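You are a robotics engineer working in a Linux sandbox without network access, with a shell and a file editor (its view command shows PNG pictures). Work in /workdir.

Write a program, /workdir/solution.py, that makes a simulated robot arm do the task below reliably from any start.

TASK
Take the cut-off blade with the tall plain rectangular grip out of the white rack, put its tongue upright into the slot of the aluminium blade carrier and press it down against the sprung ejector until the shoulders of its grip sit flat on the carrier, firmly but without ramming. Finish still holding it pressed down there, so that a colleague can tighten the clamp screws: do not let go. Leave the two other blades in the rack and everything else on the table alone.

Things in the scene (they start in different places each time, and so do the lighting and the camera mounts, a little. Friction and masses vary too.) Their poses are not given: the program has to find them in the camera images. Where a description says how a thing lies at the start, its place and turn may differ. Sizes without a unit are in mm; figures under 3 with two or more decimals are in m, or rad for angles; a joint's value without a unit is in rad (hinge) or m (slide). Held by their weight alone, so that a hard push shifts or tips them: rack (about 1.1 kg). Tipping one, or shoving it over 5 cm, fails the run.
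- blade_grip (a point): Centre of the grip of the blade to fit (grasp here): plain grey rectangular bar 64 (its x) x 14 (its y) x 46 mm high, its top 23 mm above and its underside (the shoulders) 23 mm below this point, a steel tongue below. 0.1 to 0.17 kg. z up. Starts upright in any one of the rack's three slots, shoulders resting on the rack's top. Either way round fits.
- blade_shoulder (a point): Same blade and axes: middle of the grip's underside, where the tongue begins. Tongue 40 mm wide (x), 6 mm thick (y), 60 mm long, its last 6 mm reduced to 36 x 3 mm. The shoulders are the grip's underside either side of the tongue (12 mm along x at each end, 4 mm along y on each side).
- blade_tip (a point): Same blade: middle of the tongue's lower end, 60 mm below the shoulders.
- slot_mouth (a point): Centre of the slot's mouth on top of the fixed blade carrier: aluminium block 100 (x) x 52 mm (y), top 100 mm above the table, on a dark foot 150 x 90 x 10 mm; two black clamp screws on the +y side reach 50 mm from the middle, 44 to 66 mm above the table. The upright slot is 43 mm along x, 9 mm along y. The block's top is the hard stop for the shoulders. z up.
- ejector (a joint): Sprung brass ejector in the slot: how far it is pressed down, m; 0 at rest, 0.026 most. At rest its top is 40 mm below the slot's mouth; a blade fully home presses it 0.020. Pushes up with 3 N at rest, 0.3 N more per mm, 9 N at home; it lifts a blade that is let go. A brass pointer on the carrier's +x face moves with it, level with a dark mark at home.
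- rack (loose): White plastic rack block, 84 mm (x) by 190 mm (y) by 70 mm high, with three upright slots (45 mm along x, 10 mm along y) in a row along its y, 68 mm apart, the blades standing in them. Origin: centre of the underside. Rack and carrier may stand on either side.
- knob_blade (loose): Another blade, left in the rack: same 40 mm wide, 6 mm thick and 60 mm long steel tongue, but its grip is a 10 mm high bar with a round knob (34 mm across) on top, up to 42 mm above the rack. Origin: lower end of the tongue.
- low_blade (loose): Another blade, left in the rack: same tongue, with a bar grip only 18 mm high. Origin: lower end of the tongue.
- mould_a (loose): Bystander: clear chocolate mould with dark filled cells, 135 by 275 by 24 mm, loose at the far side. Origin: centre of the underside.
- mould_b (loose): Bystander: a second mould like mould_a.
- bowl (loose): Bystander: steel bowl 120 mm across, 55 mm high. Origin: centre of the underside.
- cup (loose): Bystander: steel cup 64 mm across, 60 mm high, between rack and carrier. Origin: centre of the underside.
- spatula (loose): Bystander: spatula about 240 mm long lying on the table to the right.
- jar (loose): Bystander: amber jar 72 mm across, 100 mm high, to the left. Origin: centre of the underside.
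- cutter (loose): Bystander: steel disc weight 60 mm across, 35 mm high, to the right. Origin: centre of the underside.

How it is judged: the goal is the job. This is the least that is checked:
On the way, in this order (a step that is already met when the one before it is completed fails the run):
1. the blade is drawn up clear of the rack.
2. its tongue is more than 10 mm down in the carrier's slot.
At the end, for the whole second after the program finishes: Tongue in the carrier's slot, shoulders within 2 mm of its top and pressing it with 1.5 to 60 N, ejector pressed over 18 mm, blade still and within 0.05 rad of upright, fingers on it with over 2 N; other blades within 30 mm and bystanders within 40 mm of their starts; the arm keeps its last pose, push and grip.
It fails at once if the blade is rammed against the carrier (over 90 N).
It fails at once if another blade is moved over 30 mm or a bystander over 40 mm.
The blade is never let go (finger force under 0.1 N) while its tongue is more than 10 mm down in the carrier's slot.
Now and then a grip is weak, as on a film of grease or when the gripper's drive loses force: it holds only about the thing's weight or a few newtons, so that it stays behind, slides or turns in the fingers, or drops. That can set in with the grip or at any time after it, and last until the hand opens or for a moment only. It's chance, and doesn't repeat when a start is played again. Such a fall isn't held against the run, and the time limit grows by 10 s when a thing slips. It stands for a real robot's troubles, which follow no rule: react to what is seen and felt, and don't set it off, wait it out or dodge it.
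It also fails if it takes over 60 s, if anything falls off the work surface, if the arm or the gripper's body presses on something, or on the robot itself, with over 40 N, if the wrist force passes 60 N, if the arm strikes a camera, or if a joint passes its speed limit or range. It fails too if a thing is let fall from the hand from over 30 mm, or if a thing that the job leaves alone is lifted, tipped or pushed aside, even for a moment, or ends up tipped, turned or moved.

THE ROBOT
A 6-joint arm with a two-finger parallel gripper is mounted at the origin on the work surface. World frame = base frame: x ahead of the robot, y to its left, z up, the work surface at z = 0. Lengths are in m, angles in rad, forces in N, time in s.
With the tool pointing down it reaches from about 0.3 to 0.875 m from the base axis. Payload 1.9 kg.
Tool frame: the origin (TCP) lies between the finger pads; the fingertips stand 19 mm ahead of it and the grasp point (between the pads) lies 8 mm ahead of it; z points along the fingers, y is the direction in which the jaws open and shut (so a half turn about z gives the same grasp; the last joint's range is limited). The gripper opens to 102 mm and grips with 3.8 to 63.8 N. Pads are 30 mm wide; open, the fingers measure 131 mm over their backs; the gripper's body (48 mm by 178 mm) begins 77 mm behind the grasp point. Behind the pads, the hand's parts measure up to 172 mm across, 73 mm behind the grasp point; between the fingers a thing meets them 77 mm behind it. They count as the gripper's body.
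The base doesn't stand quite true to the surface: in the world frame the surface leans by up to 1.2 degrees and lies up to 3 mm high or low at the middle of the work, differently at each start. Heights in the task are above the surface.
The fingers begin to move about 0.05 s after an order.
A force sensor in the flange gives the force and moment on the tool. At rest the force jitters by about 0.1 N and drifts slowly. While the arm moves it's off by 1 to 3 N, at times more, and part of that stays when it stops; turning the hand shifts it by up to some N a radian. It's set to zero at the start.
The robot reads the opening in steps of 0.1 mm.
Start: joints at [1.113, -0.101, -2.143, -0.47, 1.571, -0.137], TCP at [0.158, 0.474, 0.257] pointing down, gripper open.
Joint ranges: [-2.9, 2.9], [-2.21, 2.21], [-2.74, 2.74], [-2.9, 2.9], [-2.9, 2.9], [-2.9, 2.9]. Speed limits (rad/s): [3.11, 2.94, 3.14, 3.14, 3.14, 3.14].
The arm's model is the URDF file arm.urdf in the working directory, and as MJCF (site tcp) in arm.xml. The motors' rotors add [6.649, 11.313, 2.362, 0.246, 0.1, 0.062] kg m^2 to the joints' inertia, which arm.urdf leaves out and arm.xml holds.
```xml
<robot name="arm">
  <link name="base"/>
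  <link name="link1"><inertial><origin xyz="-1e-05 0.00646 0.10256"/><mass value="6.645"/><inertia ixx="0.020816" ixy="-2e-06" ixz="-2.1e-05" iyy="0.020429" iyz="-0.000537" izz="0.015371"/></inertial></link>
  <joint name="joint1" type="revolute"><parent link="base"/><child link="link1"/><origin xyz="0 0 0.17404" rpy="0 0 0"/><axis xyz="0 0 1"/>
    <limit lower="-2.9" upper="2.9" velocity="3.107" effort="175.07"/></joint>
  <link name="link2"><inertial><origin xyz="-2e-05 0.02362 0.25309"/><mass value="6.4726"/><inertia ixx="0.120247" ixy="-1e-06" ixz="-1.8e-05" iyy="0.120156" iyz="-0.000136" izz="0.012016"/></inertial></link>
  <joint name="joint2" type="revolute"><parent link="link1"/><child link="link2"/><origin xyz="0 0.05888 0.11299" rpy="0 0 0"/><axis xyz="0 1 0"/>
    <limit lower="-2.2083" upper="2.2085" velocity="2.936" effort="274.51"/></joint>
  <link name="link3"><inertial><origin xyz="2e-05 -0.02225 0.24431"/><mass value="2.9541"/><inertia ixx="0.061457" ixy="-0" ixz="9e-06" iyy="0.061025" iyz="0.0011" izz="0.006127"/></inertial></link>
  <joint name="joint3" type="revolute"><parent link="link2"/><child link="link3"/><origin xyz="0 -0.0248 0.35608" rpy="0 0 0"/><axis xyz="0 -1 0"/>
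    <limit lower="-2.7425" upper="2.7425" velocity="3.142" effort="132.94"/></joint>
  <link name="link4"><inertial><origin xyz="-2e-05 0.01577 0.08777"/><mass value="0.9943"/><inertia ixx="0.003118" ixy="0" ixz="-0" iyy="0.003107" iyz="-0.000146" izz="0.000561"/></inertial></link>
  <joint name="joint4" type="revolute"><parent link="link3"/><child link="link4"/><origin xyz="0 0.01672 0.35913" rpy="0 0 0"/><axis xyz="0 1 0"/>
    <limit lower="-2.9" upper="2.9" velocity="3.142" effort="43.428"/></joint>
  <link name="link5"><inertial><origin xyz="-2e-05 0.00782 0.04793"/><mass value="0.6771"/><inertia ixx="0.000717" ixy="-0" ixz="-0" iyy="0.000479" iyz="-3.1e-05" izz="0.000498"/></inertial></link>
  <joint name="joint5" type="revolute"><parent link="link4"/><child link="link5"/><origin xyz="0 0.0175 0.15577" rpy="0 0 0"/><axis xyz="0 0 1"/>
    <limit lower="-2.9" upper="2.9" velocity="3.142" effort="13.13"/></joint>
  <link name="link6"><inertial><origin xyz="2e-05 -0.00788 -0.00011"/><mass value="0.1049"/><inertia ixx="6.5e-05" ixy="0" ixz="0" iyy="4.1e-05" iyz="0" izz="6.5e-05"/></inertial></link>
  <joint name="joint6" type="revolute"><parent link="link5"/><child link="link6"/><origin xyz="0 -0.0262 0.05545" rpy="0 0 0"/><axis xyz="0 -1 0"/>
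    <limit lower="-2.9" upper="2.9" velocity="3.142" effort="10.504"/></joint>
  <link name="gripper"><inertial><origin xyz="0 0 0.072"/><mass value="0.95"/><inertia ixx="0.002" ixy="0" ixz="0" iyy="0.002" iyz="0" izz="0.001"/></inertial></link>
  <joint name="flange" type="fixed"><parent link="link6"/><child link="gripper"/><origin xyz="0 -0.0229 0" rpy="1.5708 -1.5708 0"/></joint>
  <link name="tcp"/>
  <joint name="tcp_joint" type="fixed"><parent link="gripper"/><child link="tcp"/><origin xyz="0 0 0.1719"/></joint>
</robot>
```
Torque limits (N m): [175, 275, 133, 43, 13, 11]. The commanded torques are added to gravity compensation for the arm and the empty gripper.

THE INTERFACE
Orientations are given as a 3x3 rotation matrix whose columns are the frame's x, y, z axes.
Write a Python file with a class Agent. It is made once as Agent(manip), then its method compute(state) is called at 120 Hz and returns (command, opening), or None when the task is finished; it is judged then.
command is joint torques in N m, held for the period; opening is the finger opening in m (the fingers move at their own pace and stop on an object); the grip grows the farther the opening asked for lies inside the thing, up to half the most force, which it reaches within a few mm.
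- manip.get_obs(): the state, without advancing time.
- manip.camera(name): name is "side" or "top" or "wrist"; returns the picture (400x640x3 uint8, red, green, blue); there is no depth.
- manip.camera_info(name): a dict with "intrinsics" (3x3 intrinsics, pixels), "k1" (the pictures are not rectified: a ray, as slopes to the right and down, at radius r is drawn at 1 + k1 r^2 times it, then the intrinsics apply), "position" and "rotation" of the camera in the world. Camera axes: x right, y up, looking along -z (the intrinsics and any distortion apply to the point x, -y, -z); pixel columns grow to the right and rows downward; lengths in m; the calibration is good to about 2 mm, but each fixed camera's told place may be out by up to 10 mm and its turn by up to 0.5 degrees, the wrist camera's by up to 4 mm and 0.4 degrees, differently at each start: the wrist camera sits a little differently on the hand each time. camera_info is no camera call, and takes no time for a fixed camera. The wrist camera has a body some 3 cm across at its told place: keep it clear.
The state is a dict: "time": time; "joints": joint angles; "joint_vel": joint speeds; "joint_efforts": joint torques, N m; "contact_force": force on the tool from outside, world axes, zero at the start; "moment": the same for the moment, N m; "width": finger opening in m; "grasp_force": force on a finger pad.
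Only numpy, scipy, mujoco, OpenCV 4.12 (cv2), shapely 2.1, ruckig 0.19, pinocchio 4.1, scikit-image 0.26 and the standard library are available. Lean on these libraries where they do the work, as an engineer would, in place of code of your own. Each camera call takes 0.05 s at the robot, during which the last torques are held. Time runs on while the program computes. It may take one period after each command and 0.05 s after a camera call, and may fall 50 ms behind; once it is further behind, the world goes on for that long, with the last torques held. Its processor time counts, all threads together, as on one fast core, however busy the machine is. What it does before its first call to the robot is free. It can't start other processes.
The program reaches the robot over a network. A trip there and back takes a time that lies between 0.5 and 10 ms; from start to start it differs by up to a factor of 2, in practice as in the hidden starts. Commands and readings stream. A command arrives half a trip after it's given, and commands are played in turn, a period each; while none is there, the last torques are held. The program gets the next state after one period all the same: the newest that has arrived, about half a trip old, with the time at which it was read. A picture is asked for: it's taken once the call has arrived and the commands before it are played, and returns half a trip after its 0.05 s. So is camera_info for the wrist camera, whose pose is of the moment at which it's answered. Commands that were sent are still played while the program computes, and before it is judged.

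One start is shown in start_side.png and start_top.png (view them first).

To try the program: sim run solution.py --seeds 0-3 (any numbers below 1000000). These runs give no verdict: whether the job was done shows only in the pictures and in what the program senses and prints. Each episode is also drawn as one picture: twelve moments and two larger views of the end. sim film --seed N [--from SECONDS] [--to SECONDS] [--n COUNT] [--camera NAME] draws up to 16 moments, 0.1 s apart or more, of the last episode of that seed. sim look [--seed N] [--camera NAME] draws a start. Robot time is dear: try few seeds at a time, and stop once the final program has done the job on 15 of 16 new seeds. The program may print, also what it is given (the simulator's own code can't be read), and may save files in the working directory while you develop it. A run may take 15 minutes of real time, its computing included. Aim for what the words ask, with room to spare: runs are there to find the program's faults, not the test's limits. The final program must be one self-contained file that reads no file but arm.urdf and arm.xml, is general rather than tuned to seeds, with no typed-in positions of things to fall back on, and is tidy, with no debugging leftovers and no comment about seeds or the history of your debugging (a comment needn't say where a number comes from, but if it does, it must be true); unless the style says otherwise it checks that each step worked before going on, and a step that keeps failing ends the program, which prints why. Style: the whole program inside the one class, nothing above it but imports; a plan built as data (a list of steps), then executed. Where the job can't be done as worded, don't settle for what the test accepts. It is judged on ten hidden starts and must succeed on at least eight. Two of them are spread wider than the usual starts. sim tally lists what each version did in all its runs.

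View /workdir/start_side.png

View /workdir/start_top.png

```bash
cd /workdir; ls -la; cat arm.xml; sim --help; nproc; python -V
```

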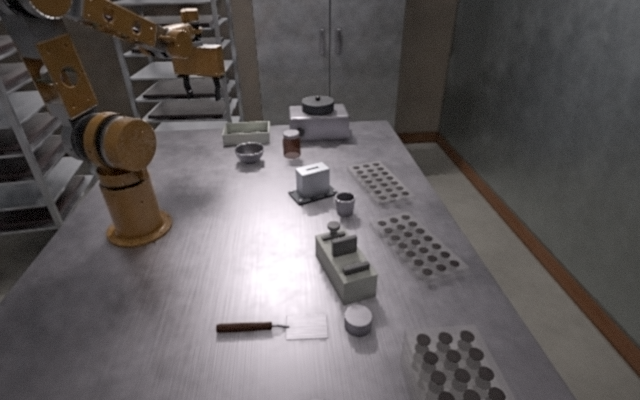

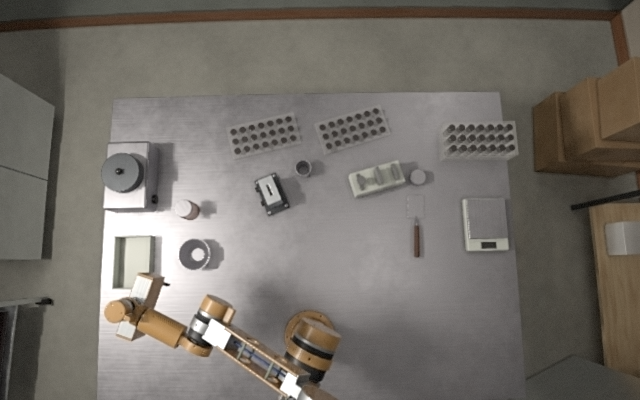

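```text
total 652
drwxr-xr-x  3 agent agent   4096 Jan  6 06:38 .
drwxr-xr-x 23 root  root    4096 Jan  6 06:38 ..
-rw-r--r--  1 agent agent   3054 Jan  1  1970 arm.urdf
-rw-r--r--  1 agent agent   2091 Jan  1  1970 arm.xml
drwxr-xr-x  2 agent agent   4096 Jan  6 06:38 pics
-rw-r--r--  1 agent agent 328256 Jan  1  1970 start_side.png
-rw-r--r--  1 agent agent 314796 Jan  1  1970 start_top.png
<mujoco model="arm">
  <compiler angle="radian" eulerseq="XYZ"/>
  <worldbody>
    <body name="link1" pos="0 0 0.17404" euler="0 0 0">
      <joint name="joint1" axis="0 0 1" range="-2.9 2.9" armature="6.65"/>
      <inertial pos="-1e-05 0.00646 0.10256" mass="6.645" fullinertia="0.020816 0.020429 0.015371 -2e-06 -2.1e-05 -0.000537"/>
      <body name="link2" pos="0 0.05888 0.11299" euler="0 0 0">
        <joint name="joint2" axis="0 1 0" range="-2.2083 2.2085" armature="11.3"/>
        <inertial pos="-2e-05 0.02362 0.25309" mass="6.4726" fullinertia="0.120247 0.120156 0.012016 -1e-06 -1.8e-05 -0.000136"/>
        <body name="link3" pos="0 -0.0248 0.35608" euler="0 0 0">
          <joint name="joint3" axis="0 -1 0" range="-2.7425 2.7425" armature="2.36"/>
          <inertial pos="2e-05 -0.02225 0.24431" mass="2.9541" fullinertia="0.061457 0.061025 0.006127 -0 9e-06 0.0011"/>
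          <body name="link4" pos="0 0.01672 0.35913" euler="0 0 0">
            <joint name="joint4" axis="0 1 0" range="-2.9 2.9" armature="0.246"/>
            <inertial pos="-2e-05 0.01577 0.08777" mass="0.9943" fullinertia="0.003118 0.003107 0.000561 0 -0 -0.000146"/>
            <body name="link5" pos="0 0.0175 0.15577" euler="0 0 0">
              <joint name="joint5" axis="0 0 1" range="-2.9 2.9" armature="0.0996"/>
              <inertial pos="-2e-05 0.00782 0.04793" mass="0.6771" fullinertia="0.000717 0.000479 0.000498 -0 -0 -3.1e-05"/>
              <body name="link6" pos="0 -0.0262 0.05545" euler="0 0 0">
                <joint name="joint6" axis="0 -1 0" range="-2.9 2.9" armature="0.0619"/>
                <inertial pos="2e-05 -0.00788 -0.00011" mass="0.1049" fullinertia="6.5e-05 4.1e-05 6.5e-05 0 0 0"/>
                <body name="gripper" pos="0 -0.0229 0" euler="1.5708 -1.5708 0">
                  <inertial pos="0 0 0.072" mass="0.95" diaginertia="0.002 0.002 0.001"/>
                  <site name="tcp" pos="0 0 0.1719"/>
                </body>
              </body>
            </body>
          </body>
        </body>
      </body>
    </body>
  </worldbody>
</mujoco>usage: sim [-h] {run,look,film,tally} ...

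positional arguments:
  {run,look,film,tally}

options:
  -h, --help            show this help message and exit
4
Python 3.13.15
```

```bash
cd /workdir; sim run --help; sim look --help; sim film --help; sim tally; for s in 0 1 2 3; do sim look --seed $s; done; sim look --seed 0 --camera wrist; ls pics
```

```text
usage: sim run [-h] [--seeds SEEDS] [--film] program

positional arguments:
  program

options:
  -h, --help     show this help message and exit
  --seeds SEEDS
  --film
usage: sim look [-h] [--seed SEED] [--camera CAMERA]

options:
  -h, --help       show this help message and exit
  --seed SEED
  --camera CAMERA
usage: sim film [-h] [--seed SEED] [--from START] [--to STOP] [--n N]
                [--camera CAMERA]

options:
  -h, --help       show this help message and exit
  --seed SEED
  --from START
  --to STOP
  --n N
  --camera CAMERA
no runs yet
picture: /workdir/pics/look_1.png
picture: /workdir/pics/look_2.png
picture: /workdir/pics/look_3.png
picture: /workdir/pics/look_4.png
picture: /workdir/pics/look_5.png
look_1.png
look_2.png
look_3.png
look_4.png
look_5.png
```

View /workdir/pics/look_1.png

View /workdir/pics/look_2.png

View /workdir/pics/look_5.png

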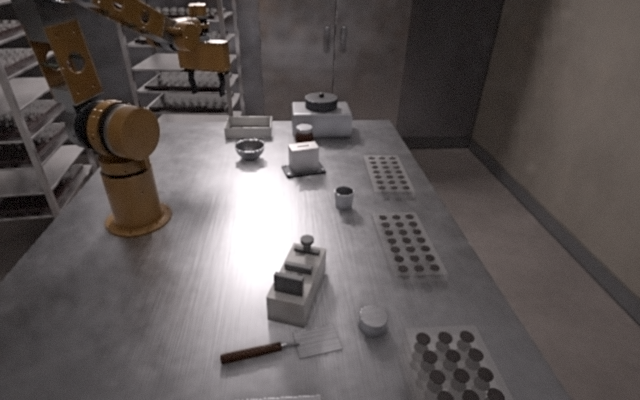

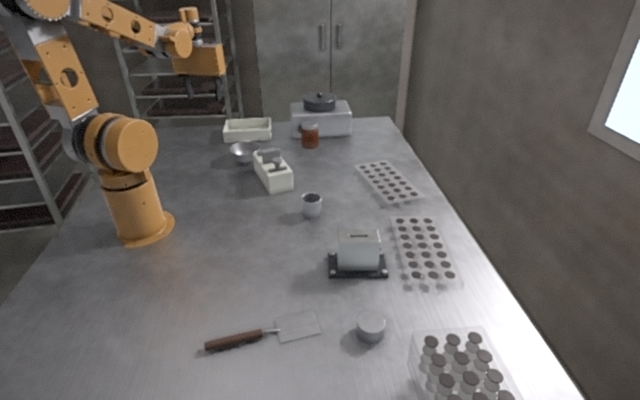

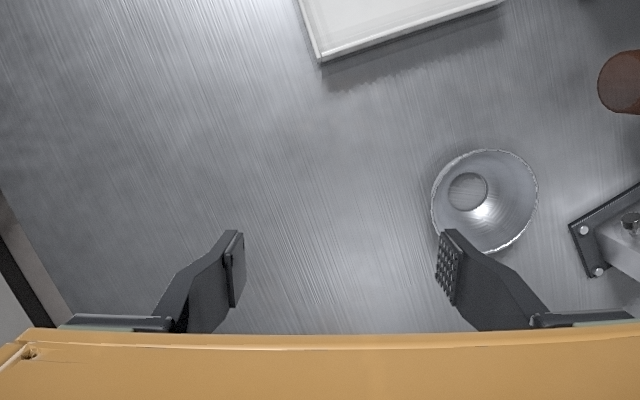

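```bash
cd /workdir; mkdir -p dev; cat > dev/probe.py <<'E'
import numpy as np, time, pickle
class Agent:
    def __init__(s, m):
        s.m=m
        np.set_printoptions(precision=4,suppress=True)
        print(m.get_obs())
        for c in ('top','side','wrist'): print(c,m.camera_info(c))
        import os; print(os.getcwd())
    def compute(s,st):
        print(st)
        return None
E
sim run dev/probe.py --seeds 0; for s in $(seq 0 15); do p=$(sim look --seed $s --camera top | awk '{print $2}'); cp $p dev/top_$s.png; done
python -c "
import cv2,numpy as np
im=[cv2.imread(f'dev/top_{s}.png')[80:300,130:510] for s in range(16)]
cv2.imwrite('dev/m.png',np.vstack([np.hstack(im[i*4:i*4+4]) for i in range(4)]))"
```

View /workdir/dev/m.png

```text
seed 0: ran (1.3 s)
  peaks (forces smoothed over 0.04 s; joint_speed as a share of its limit): {'wrist_N': 0.02, 'joint_speed': 0.0}
  printed:
    {'time': 0.0, 'joints': array([ 1.113 , -0.1009, -2.1434, -0.4698,  1.5708, -0.137 ]), 'joint_vel': array([ 0.0012, -0.0007, -0.0023, -0.001 , -0.0019, -0.0001]), 'joint_efforts': array([  0.0043, -15.8793,  19.1917,  -4.5086,  -0.0104,   0.0083]), 'contact_force': array([0., 0., 0.]), 'moment': array([-0.0001, -0.0008,  0.0005]), 'grasp_force': 0.0, 'width': 0.101909}
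    top {'intrinsics': array([[403.6824,   0.    , 314.283 ],
           [  0.    , 403.6824, 196.9746],
           [  0.    ,   0.    ,   1.    ]]), 'k1': -0.06403518338173397, 'position': array([ 0.2829, -0.0451,  1.5442]), 'rotation': array([[-0.0102,  0.9873, -0.1588],
           [-0.9999, -0.0117, -0.0087],
           [-0.0104,  0.1587,  0.9873]])}
    side {'intrinsics': array([[392.0086,   0.    , 312.764 ],
           [  0.    , 392.0086, 194.751 ],
           [  0.    ,   0.    ,   1.    ]]), 'k1': 0.007740178192435884, 'position': array([ 0.449 , -1.0081,  0.6678]), 'rotation': array([[ 0.9978,  0.0306, -0.0589],
           [-0.0663,  0.5087, -0.8584],
           [ 0.0037,  0.8604,  0.5096]])}
    wrist {'intrinsics': array([[348.6248,   0.    , 324.4165],
           [  0.    , 348.6248, 195.453 ],
           [  0.    ,   0.    ,   1.    ]]), 'k1': -0.07860279522241509, 'position': array([0.1744, 0.5496, 0.4091]), 'rotation': array([[ 0.9492,  0.3031,  0.0846],
           [-0.3147,  0.913 ,  0.2596],
           [ 0.0014, -0.273 ,  0.962 ]])}
    /workdir
    {'time': 0.0, 'joints': array([ 1.113 , -0.1009, -2.1434, -0.4698,  1.5708, -0.137 ]), 'joint_vel': array([ 0.0012, -0.0007, -0.0023, -0.001 , -0.0019, -0.0001]), 'joint_efforts': array([  0.0043, -15.8793,  19.1917,  -4.5086,  -0.0104,   0.0083]), 'contact_force': array([0., 0., 0.]), 'moment': array([-0.0001, -0.0008,  0.0005]), 'grasp_force': 0.0, 'width': 0.101909}
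1 run
```

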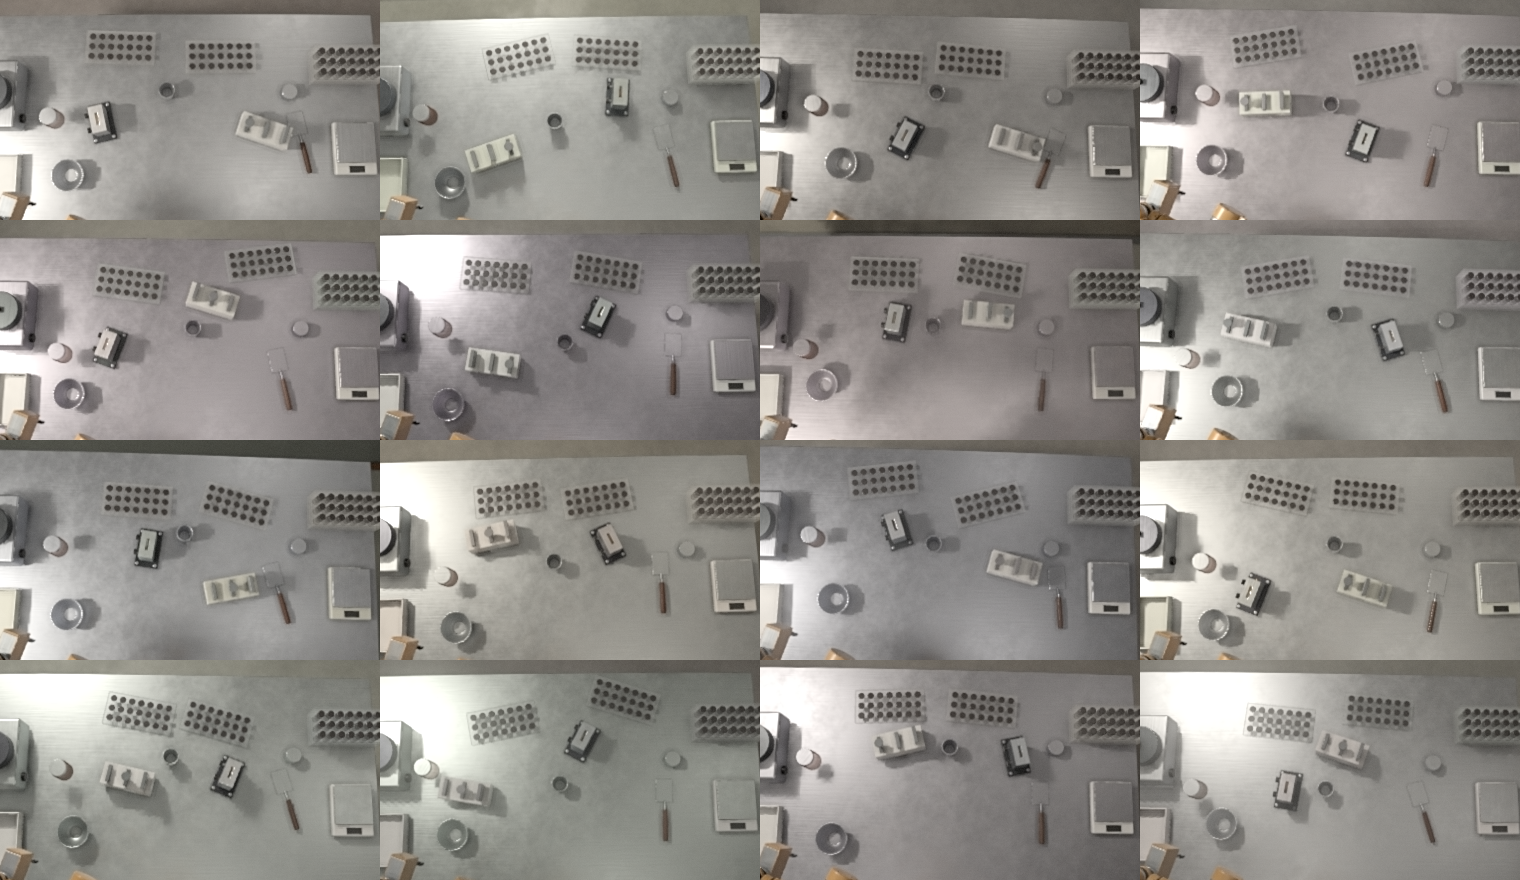

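```bash
cd /workdir; cat > dev/snap.py <<'E'
import pickle, os, glob
class Agent:
    def __init__(s, m):
        d={c:(m.camera(c),m.camera_info(c)) for c in ('top','side')}
        n=len(glob.glob('/workdir/dev/snap_*.pkl'))
        import time
        pickle.dump(d,open('/workdir/dev/snap_%d.pkl'%(int(d['top'][1]['intrinsics'][0,0]*1e4)),'wb'))
        print(int(d['top'][1]['intrinsics'][0,0]*1e4), d['top'][1]['position'], d['side'][1]['position'])
    def compute(s,st):
        return None
E
python -c "
import cv2,numpy as np
im=[cv2.resize(cv2.imread(f'dev/top_{s}.png')[110:270,150:450],None,fx=2.6,fy=2.6,interpolation=cv2.INTER_CUBIC) for s in (0,11,13,9)]
cv2.imwrite('dev/m.png',np.vstack([np.hstack(im[i*2:i*2+2]) for i in range(2)]))"; sim run dev/snap.py --seeds 0-3
```

View /workdir/dev/m.png

```text
seed 0: ran (1.4 s)
  peaks (forces smoothed over 0.04 s; joint_speed as a share of its limit): {'wrist_N': 0.02, 'joint_speed': 0.0}
  printed:
    4036824 [ 0.28285497 -0.04512099  1.54421874] [ 0.44903429 -1.00805126  0.66779121]
seed 1: ran (1.4 s)
  peaks (forces smoothed over 0.04 s; joint_speed as a share of its limit): {'wrist_N': 0.02, 'joint_speed': 0.0}
  printed:
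    4036824 [ 0.2857347  -0.01413618  1.56329967] [ 0.4599449  -0.98588472  0.69276902]
seed 2: ran (1.4 s)
  peaks (forces smoothed over 0.04 s; joint_speed as a share of its limit): {'wrist_N': 0.03, 'joint_speed': 0.0}
  printed:
    4036824 [ 0.26928312 -0.02257324  1.56799835] [ 0.44338379 -0.9900456   0.69919805]
seed 3: ran (1.4 s)
  peaks (forces smoothed over 0.04 s; joint_speed as a share of its limit): {'wrist_N': 0.03, 'joint_speed': 0.0}
  printed:
    4036824 [ 0.25627778 -0.02637156  1.56231306] [ 0.41488905 -0.97674497  0.66906396]
4 run
```

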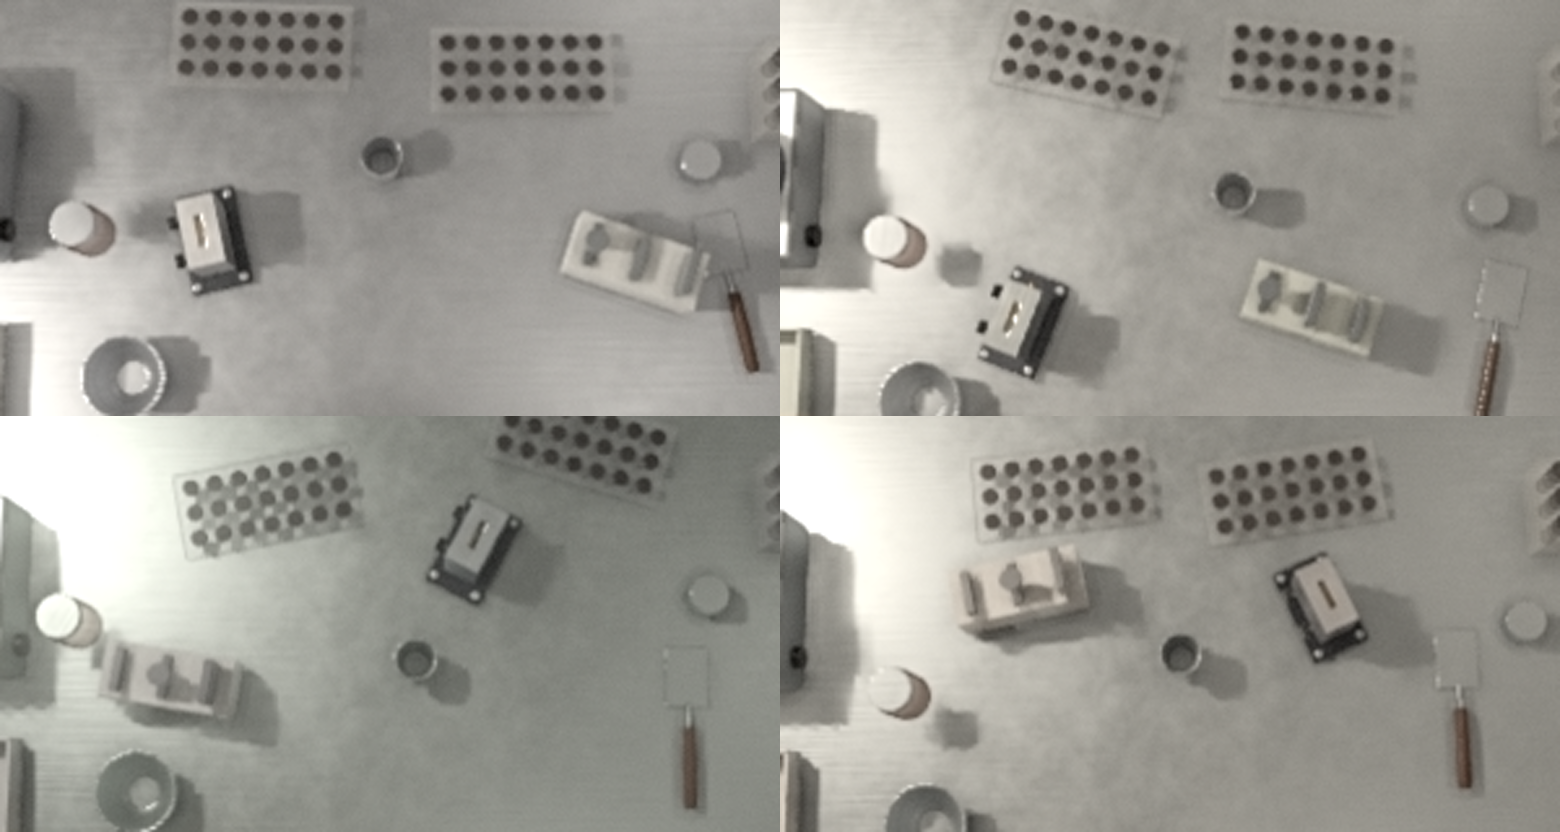

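```bash
cd /workdir; cat > dev/coarse.py <<'E'
import numpy as np, cv2, pickle, time, sys
info=pickle.load(open('dev/snap_4036824.pkl','rb'))['top'][1]
def project(cam,P):
    c=(P-cam['position'])@cam['rotation']
    s=np.stack([c[...,0],-c[...,1]],-1)/-c[...,2:]
    s=s*(1+cam['k1']*(s*s).sum(-1,keepdims=True))
    K=cam['intrinsics']
    return s*[K[0,0],K[1,1]]+K[:2,2]
RES=0.003
xs=np.arange(0.2,0.95,RES); ys=np.arange(-0.65,0.65,RES)
def plane(img,cam,z):
    X,Y=np.meshgrid(xs,ys)
    uv=project(cam,np.stack([X,Y,np.full_like(X,z)],-1)).astype(np.float32)
    return cv2.remap(img,uv[...,0],uv[...,1],cv2.INTER_LINEAR,borderMode=cv2.BORDER_REPLICATE)
def kernel(cx,cy,hx,hy,yaw,n=40):
    pass
def search(img,cam,parts):
    g=np.log(img.astype(np.float32).mean(2)+10)
    grads=[]
    for z,*_ in parts:
        p=cv2.GaussianBlur(plane(g,cam,z),(0,0),0.8)
        gx,gy=cv2.Sobel(p,-1,1,0)/8,cv2.Sobel(p,-1,0,1)/8
        m=gx*gx+gy*gy+0.012**2
        grads.append(np.dstack([(gx*gx-gy*gy)/m,2*gx*gy/m]))
    best=np.full(g.shape[:0]+grads[0].shape[:2],-9.,np.float32); ang=np.zeros_like(best)
    n=40
    for yaw in np.radians(np.arange(-90,90,5)):
        c,s=np.cos(yaw),np.sin(yaw)
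        tot=0
        for (z,hx,hy,cy,w),G in zip(parts,grads):
            k=np.zeros((2*n+1,2*n+1),np.float32)
            v,u=np.mgrid[-n:n+1,-n:n+1]*RES
            a,b=c*u+s*v,-s*u+c*v
            for y0 in cy:
                k+=np.maximum(0,1-abs(abs(a)-hx)/RES)*(abs(b-y0)<hy)
                k-=np.maximum(0,1-abs(abs(b-y0)-hy)/RES)*(abs(a)<hx)
            e=G[...,0]*np.float32(np.cos(2*yaw))+G[...,1]*np.float32(np.sin(2*yaw))
            tot=tot+w*cv2.filter2D(e,-1,k/abs(k).sum())
        ang[tot>best]=yaw; best=np.maximum(best,tot)
    out=[]
    X,Y=np.meshgrid(xs,ys); r=np.hypot(X,Y)
    best[(r<0.3)|(r>0.9)]=-9
    for _ in range(3):
        i=np.unravel_index(best.argmax(),best.shape)
        out.append((X[i],Y[i],ang[i],best[i]))
        best[np.hypot(X-X[i],Y-Y[i])<0.08]=-9
    return np.array(out)
RACK=[(0.07,0.042,0.095,[0],0.7),(0.088,0.032,0.007,[-0.068,0,0.068],0.3)]
CAR=[(0.1,0.05,0.026,[0],0.4),(0.01,0.075,0.045,[0],0.4),(0.1,0.0215,0.0045,[0],0.2)]
if __name__=='__main__':
  np.set_printoptions(precision=2,suppress=True,linewidth=200)
  ims=[]
  for s in range(int(sys.argv[1]),int(sys.argv[1])+16):
    img=cv2.imread(f'dev/top_{s}.png'); t=time.process_time()
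    r,c=search(img,info,RACK),search(img,info,CAR)
    print(s,r[0],r[1:,3],c[0],c[1:,3],round(time.process_time()-t,2))
    for o,z,col in((r,.07,(0,0,255)),(c,.1,(0,255,0))):
        for k in range(2): cv2.circle(img,tuple(project(info,np.array([*o[k,:2],z])).astype(int)),5-3*k,col,-1)
    ims.append(img[80:300,130:510])
  cv2.imwrite('dev/m.png',np.vstack([np.hstack(ims[i*4:i*4+4]) for i in range(4)]))
E
python dev/coarse.py 0
```

View /workdir/dev/m.png

```text
0 [ 0.46 -0.3  -0.35  0.59] [0.45 0.42] [0.51 0.31 0.17 0.79] [0.45 0.42] 5.0
1 [0.38 0.26 0.35 0.77] [0.44 0.43] [ 0.6  -0.22 -0.09  0.8 ] [0.5  0.49] 4.75
2 [ 0.41 -0.27 -0.35  0.65] [0.46 0.42] [ 0.44  0.14 -0.52  0.83] [0.49 0.48] 4.78
3 [0.58 0.22 0.   0.69] [0.52 0.49] [ 0.43 -0.15 -0.35  0.86] [0.48 0.48] 4.82
4 [ 0.66 -0.12 -0.35  0.66] [0.47 0.42] [ 0.49  0.28 -0.35  0.77] [0.49 0.44] 4.77
5 [ 0.42  0.26 -0.17  0.77] [0.5  0.42] [ 0.6  -0.14 -0.44  0.78] [0.52 0.44] 4.75
6 [ 0.6  -0.18 -0.09  0.59] [0.53 0.4 ] [ 0.58  0.18 -0.17  0.79] [0.44 0.44] 4.79
7 [ 0.55  0.27 -0.26  0.66] [0.48 0.46] [ 0.51 -0.25  0.26  0.81] [0.42 0.42] 4.81
8 [ 0.39 -0.18  0.17  0.71] [0.43 0.42] [ 0.56  0.13 -0.17  0.79] [0.43 0.42] 4.8
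9 [0.6  0.27 0.17 0.44] [0.42 0.39] [ 0.57 -0.18  0.44  0.82] [0.53 0.51] 4.81
10 [ 0.47 -0.27 -0.26  0.69] [0.46 0.4 ] [0.63 0.18 0.35 0.74] [0.43 0.43] 5.02
11 [ 0.4  -0.16 -0.35  0.67] [0.53 0.46] [ 0.39  0.27 -0.35  0.65] [0.46 0.43] 5.05
12 [ 0.52  0.21 -0.26  0.55] [0.5  0.47] [ 0.52 -0.18 -0.44  0.77] [0.46 0.46] 4.85
13 [ 0.47  0.36 -0.17  0.65] [0.43 0.4 ] [ 0.66 -0.08 -0.52  0.73] [0.43 0.42] 4.95
14 [0.65 0.16 0.26 0.49] [0.48 0.43] [ 0.6  -0.29  0.17  0.83] [0.42 0.41] 4.85
15 [ 0.62 -0.08 -0.35  0.6 ] [0.45 0.39] [ 0.47  0.13 -0.17  0.82] [0.41 0.4 ] 4.87
```

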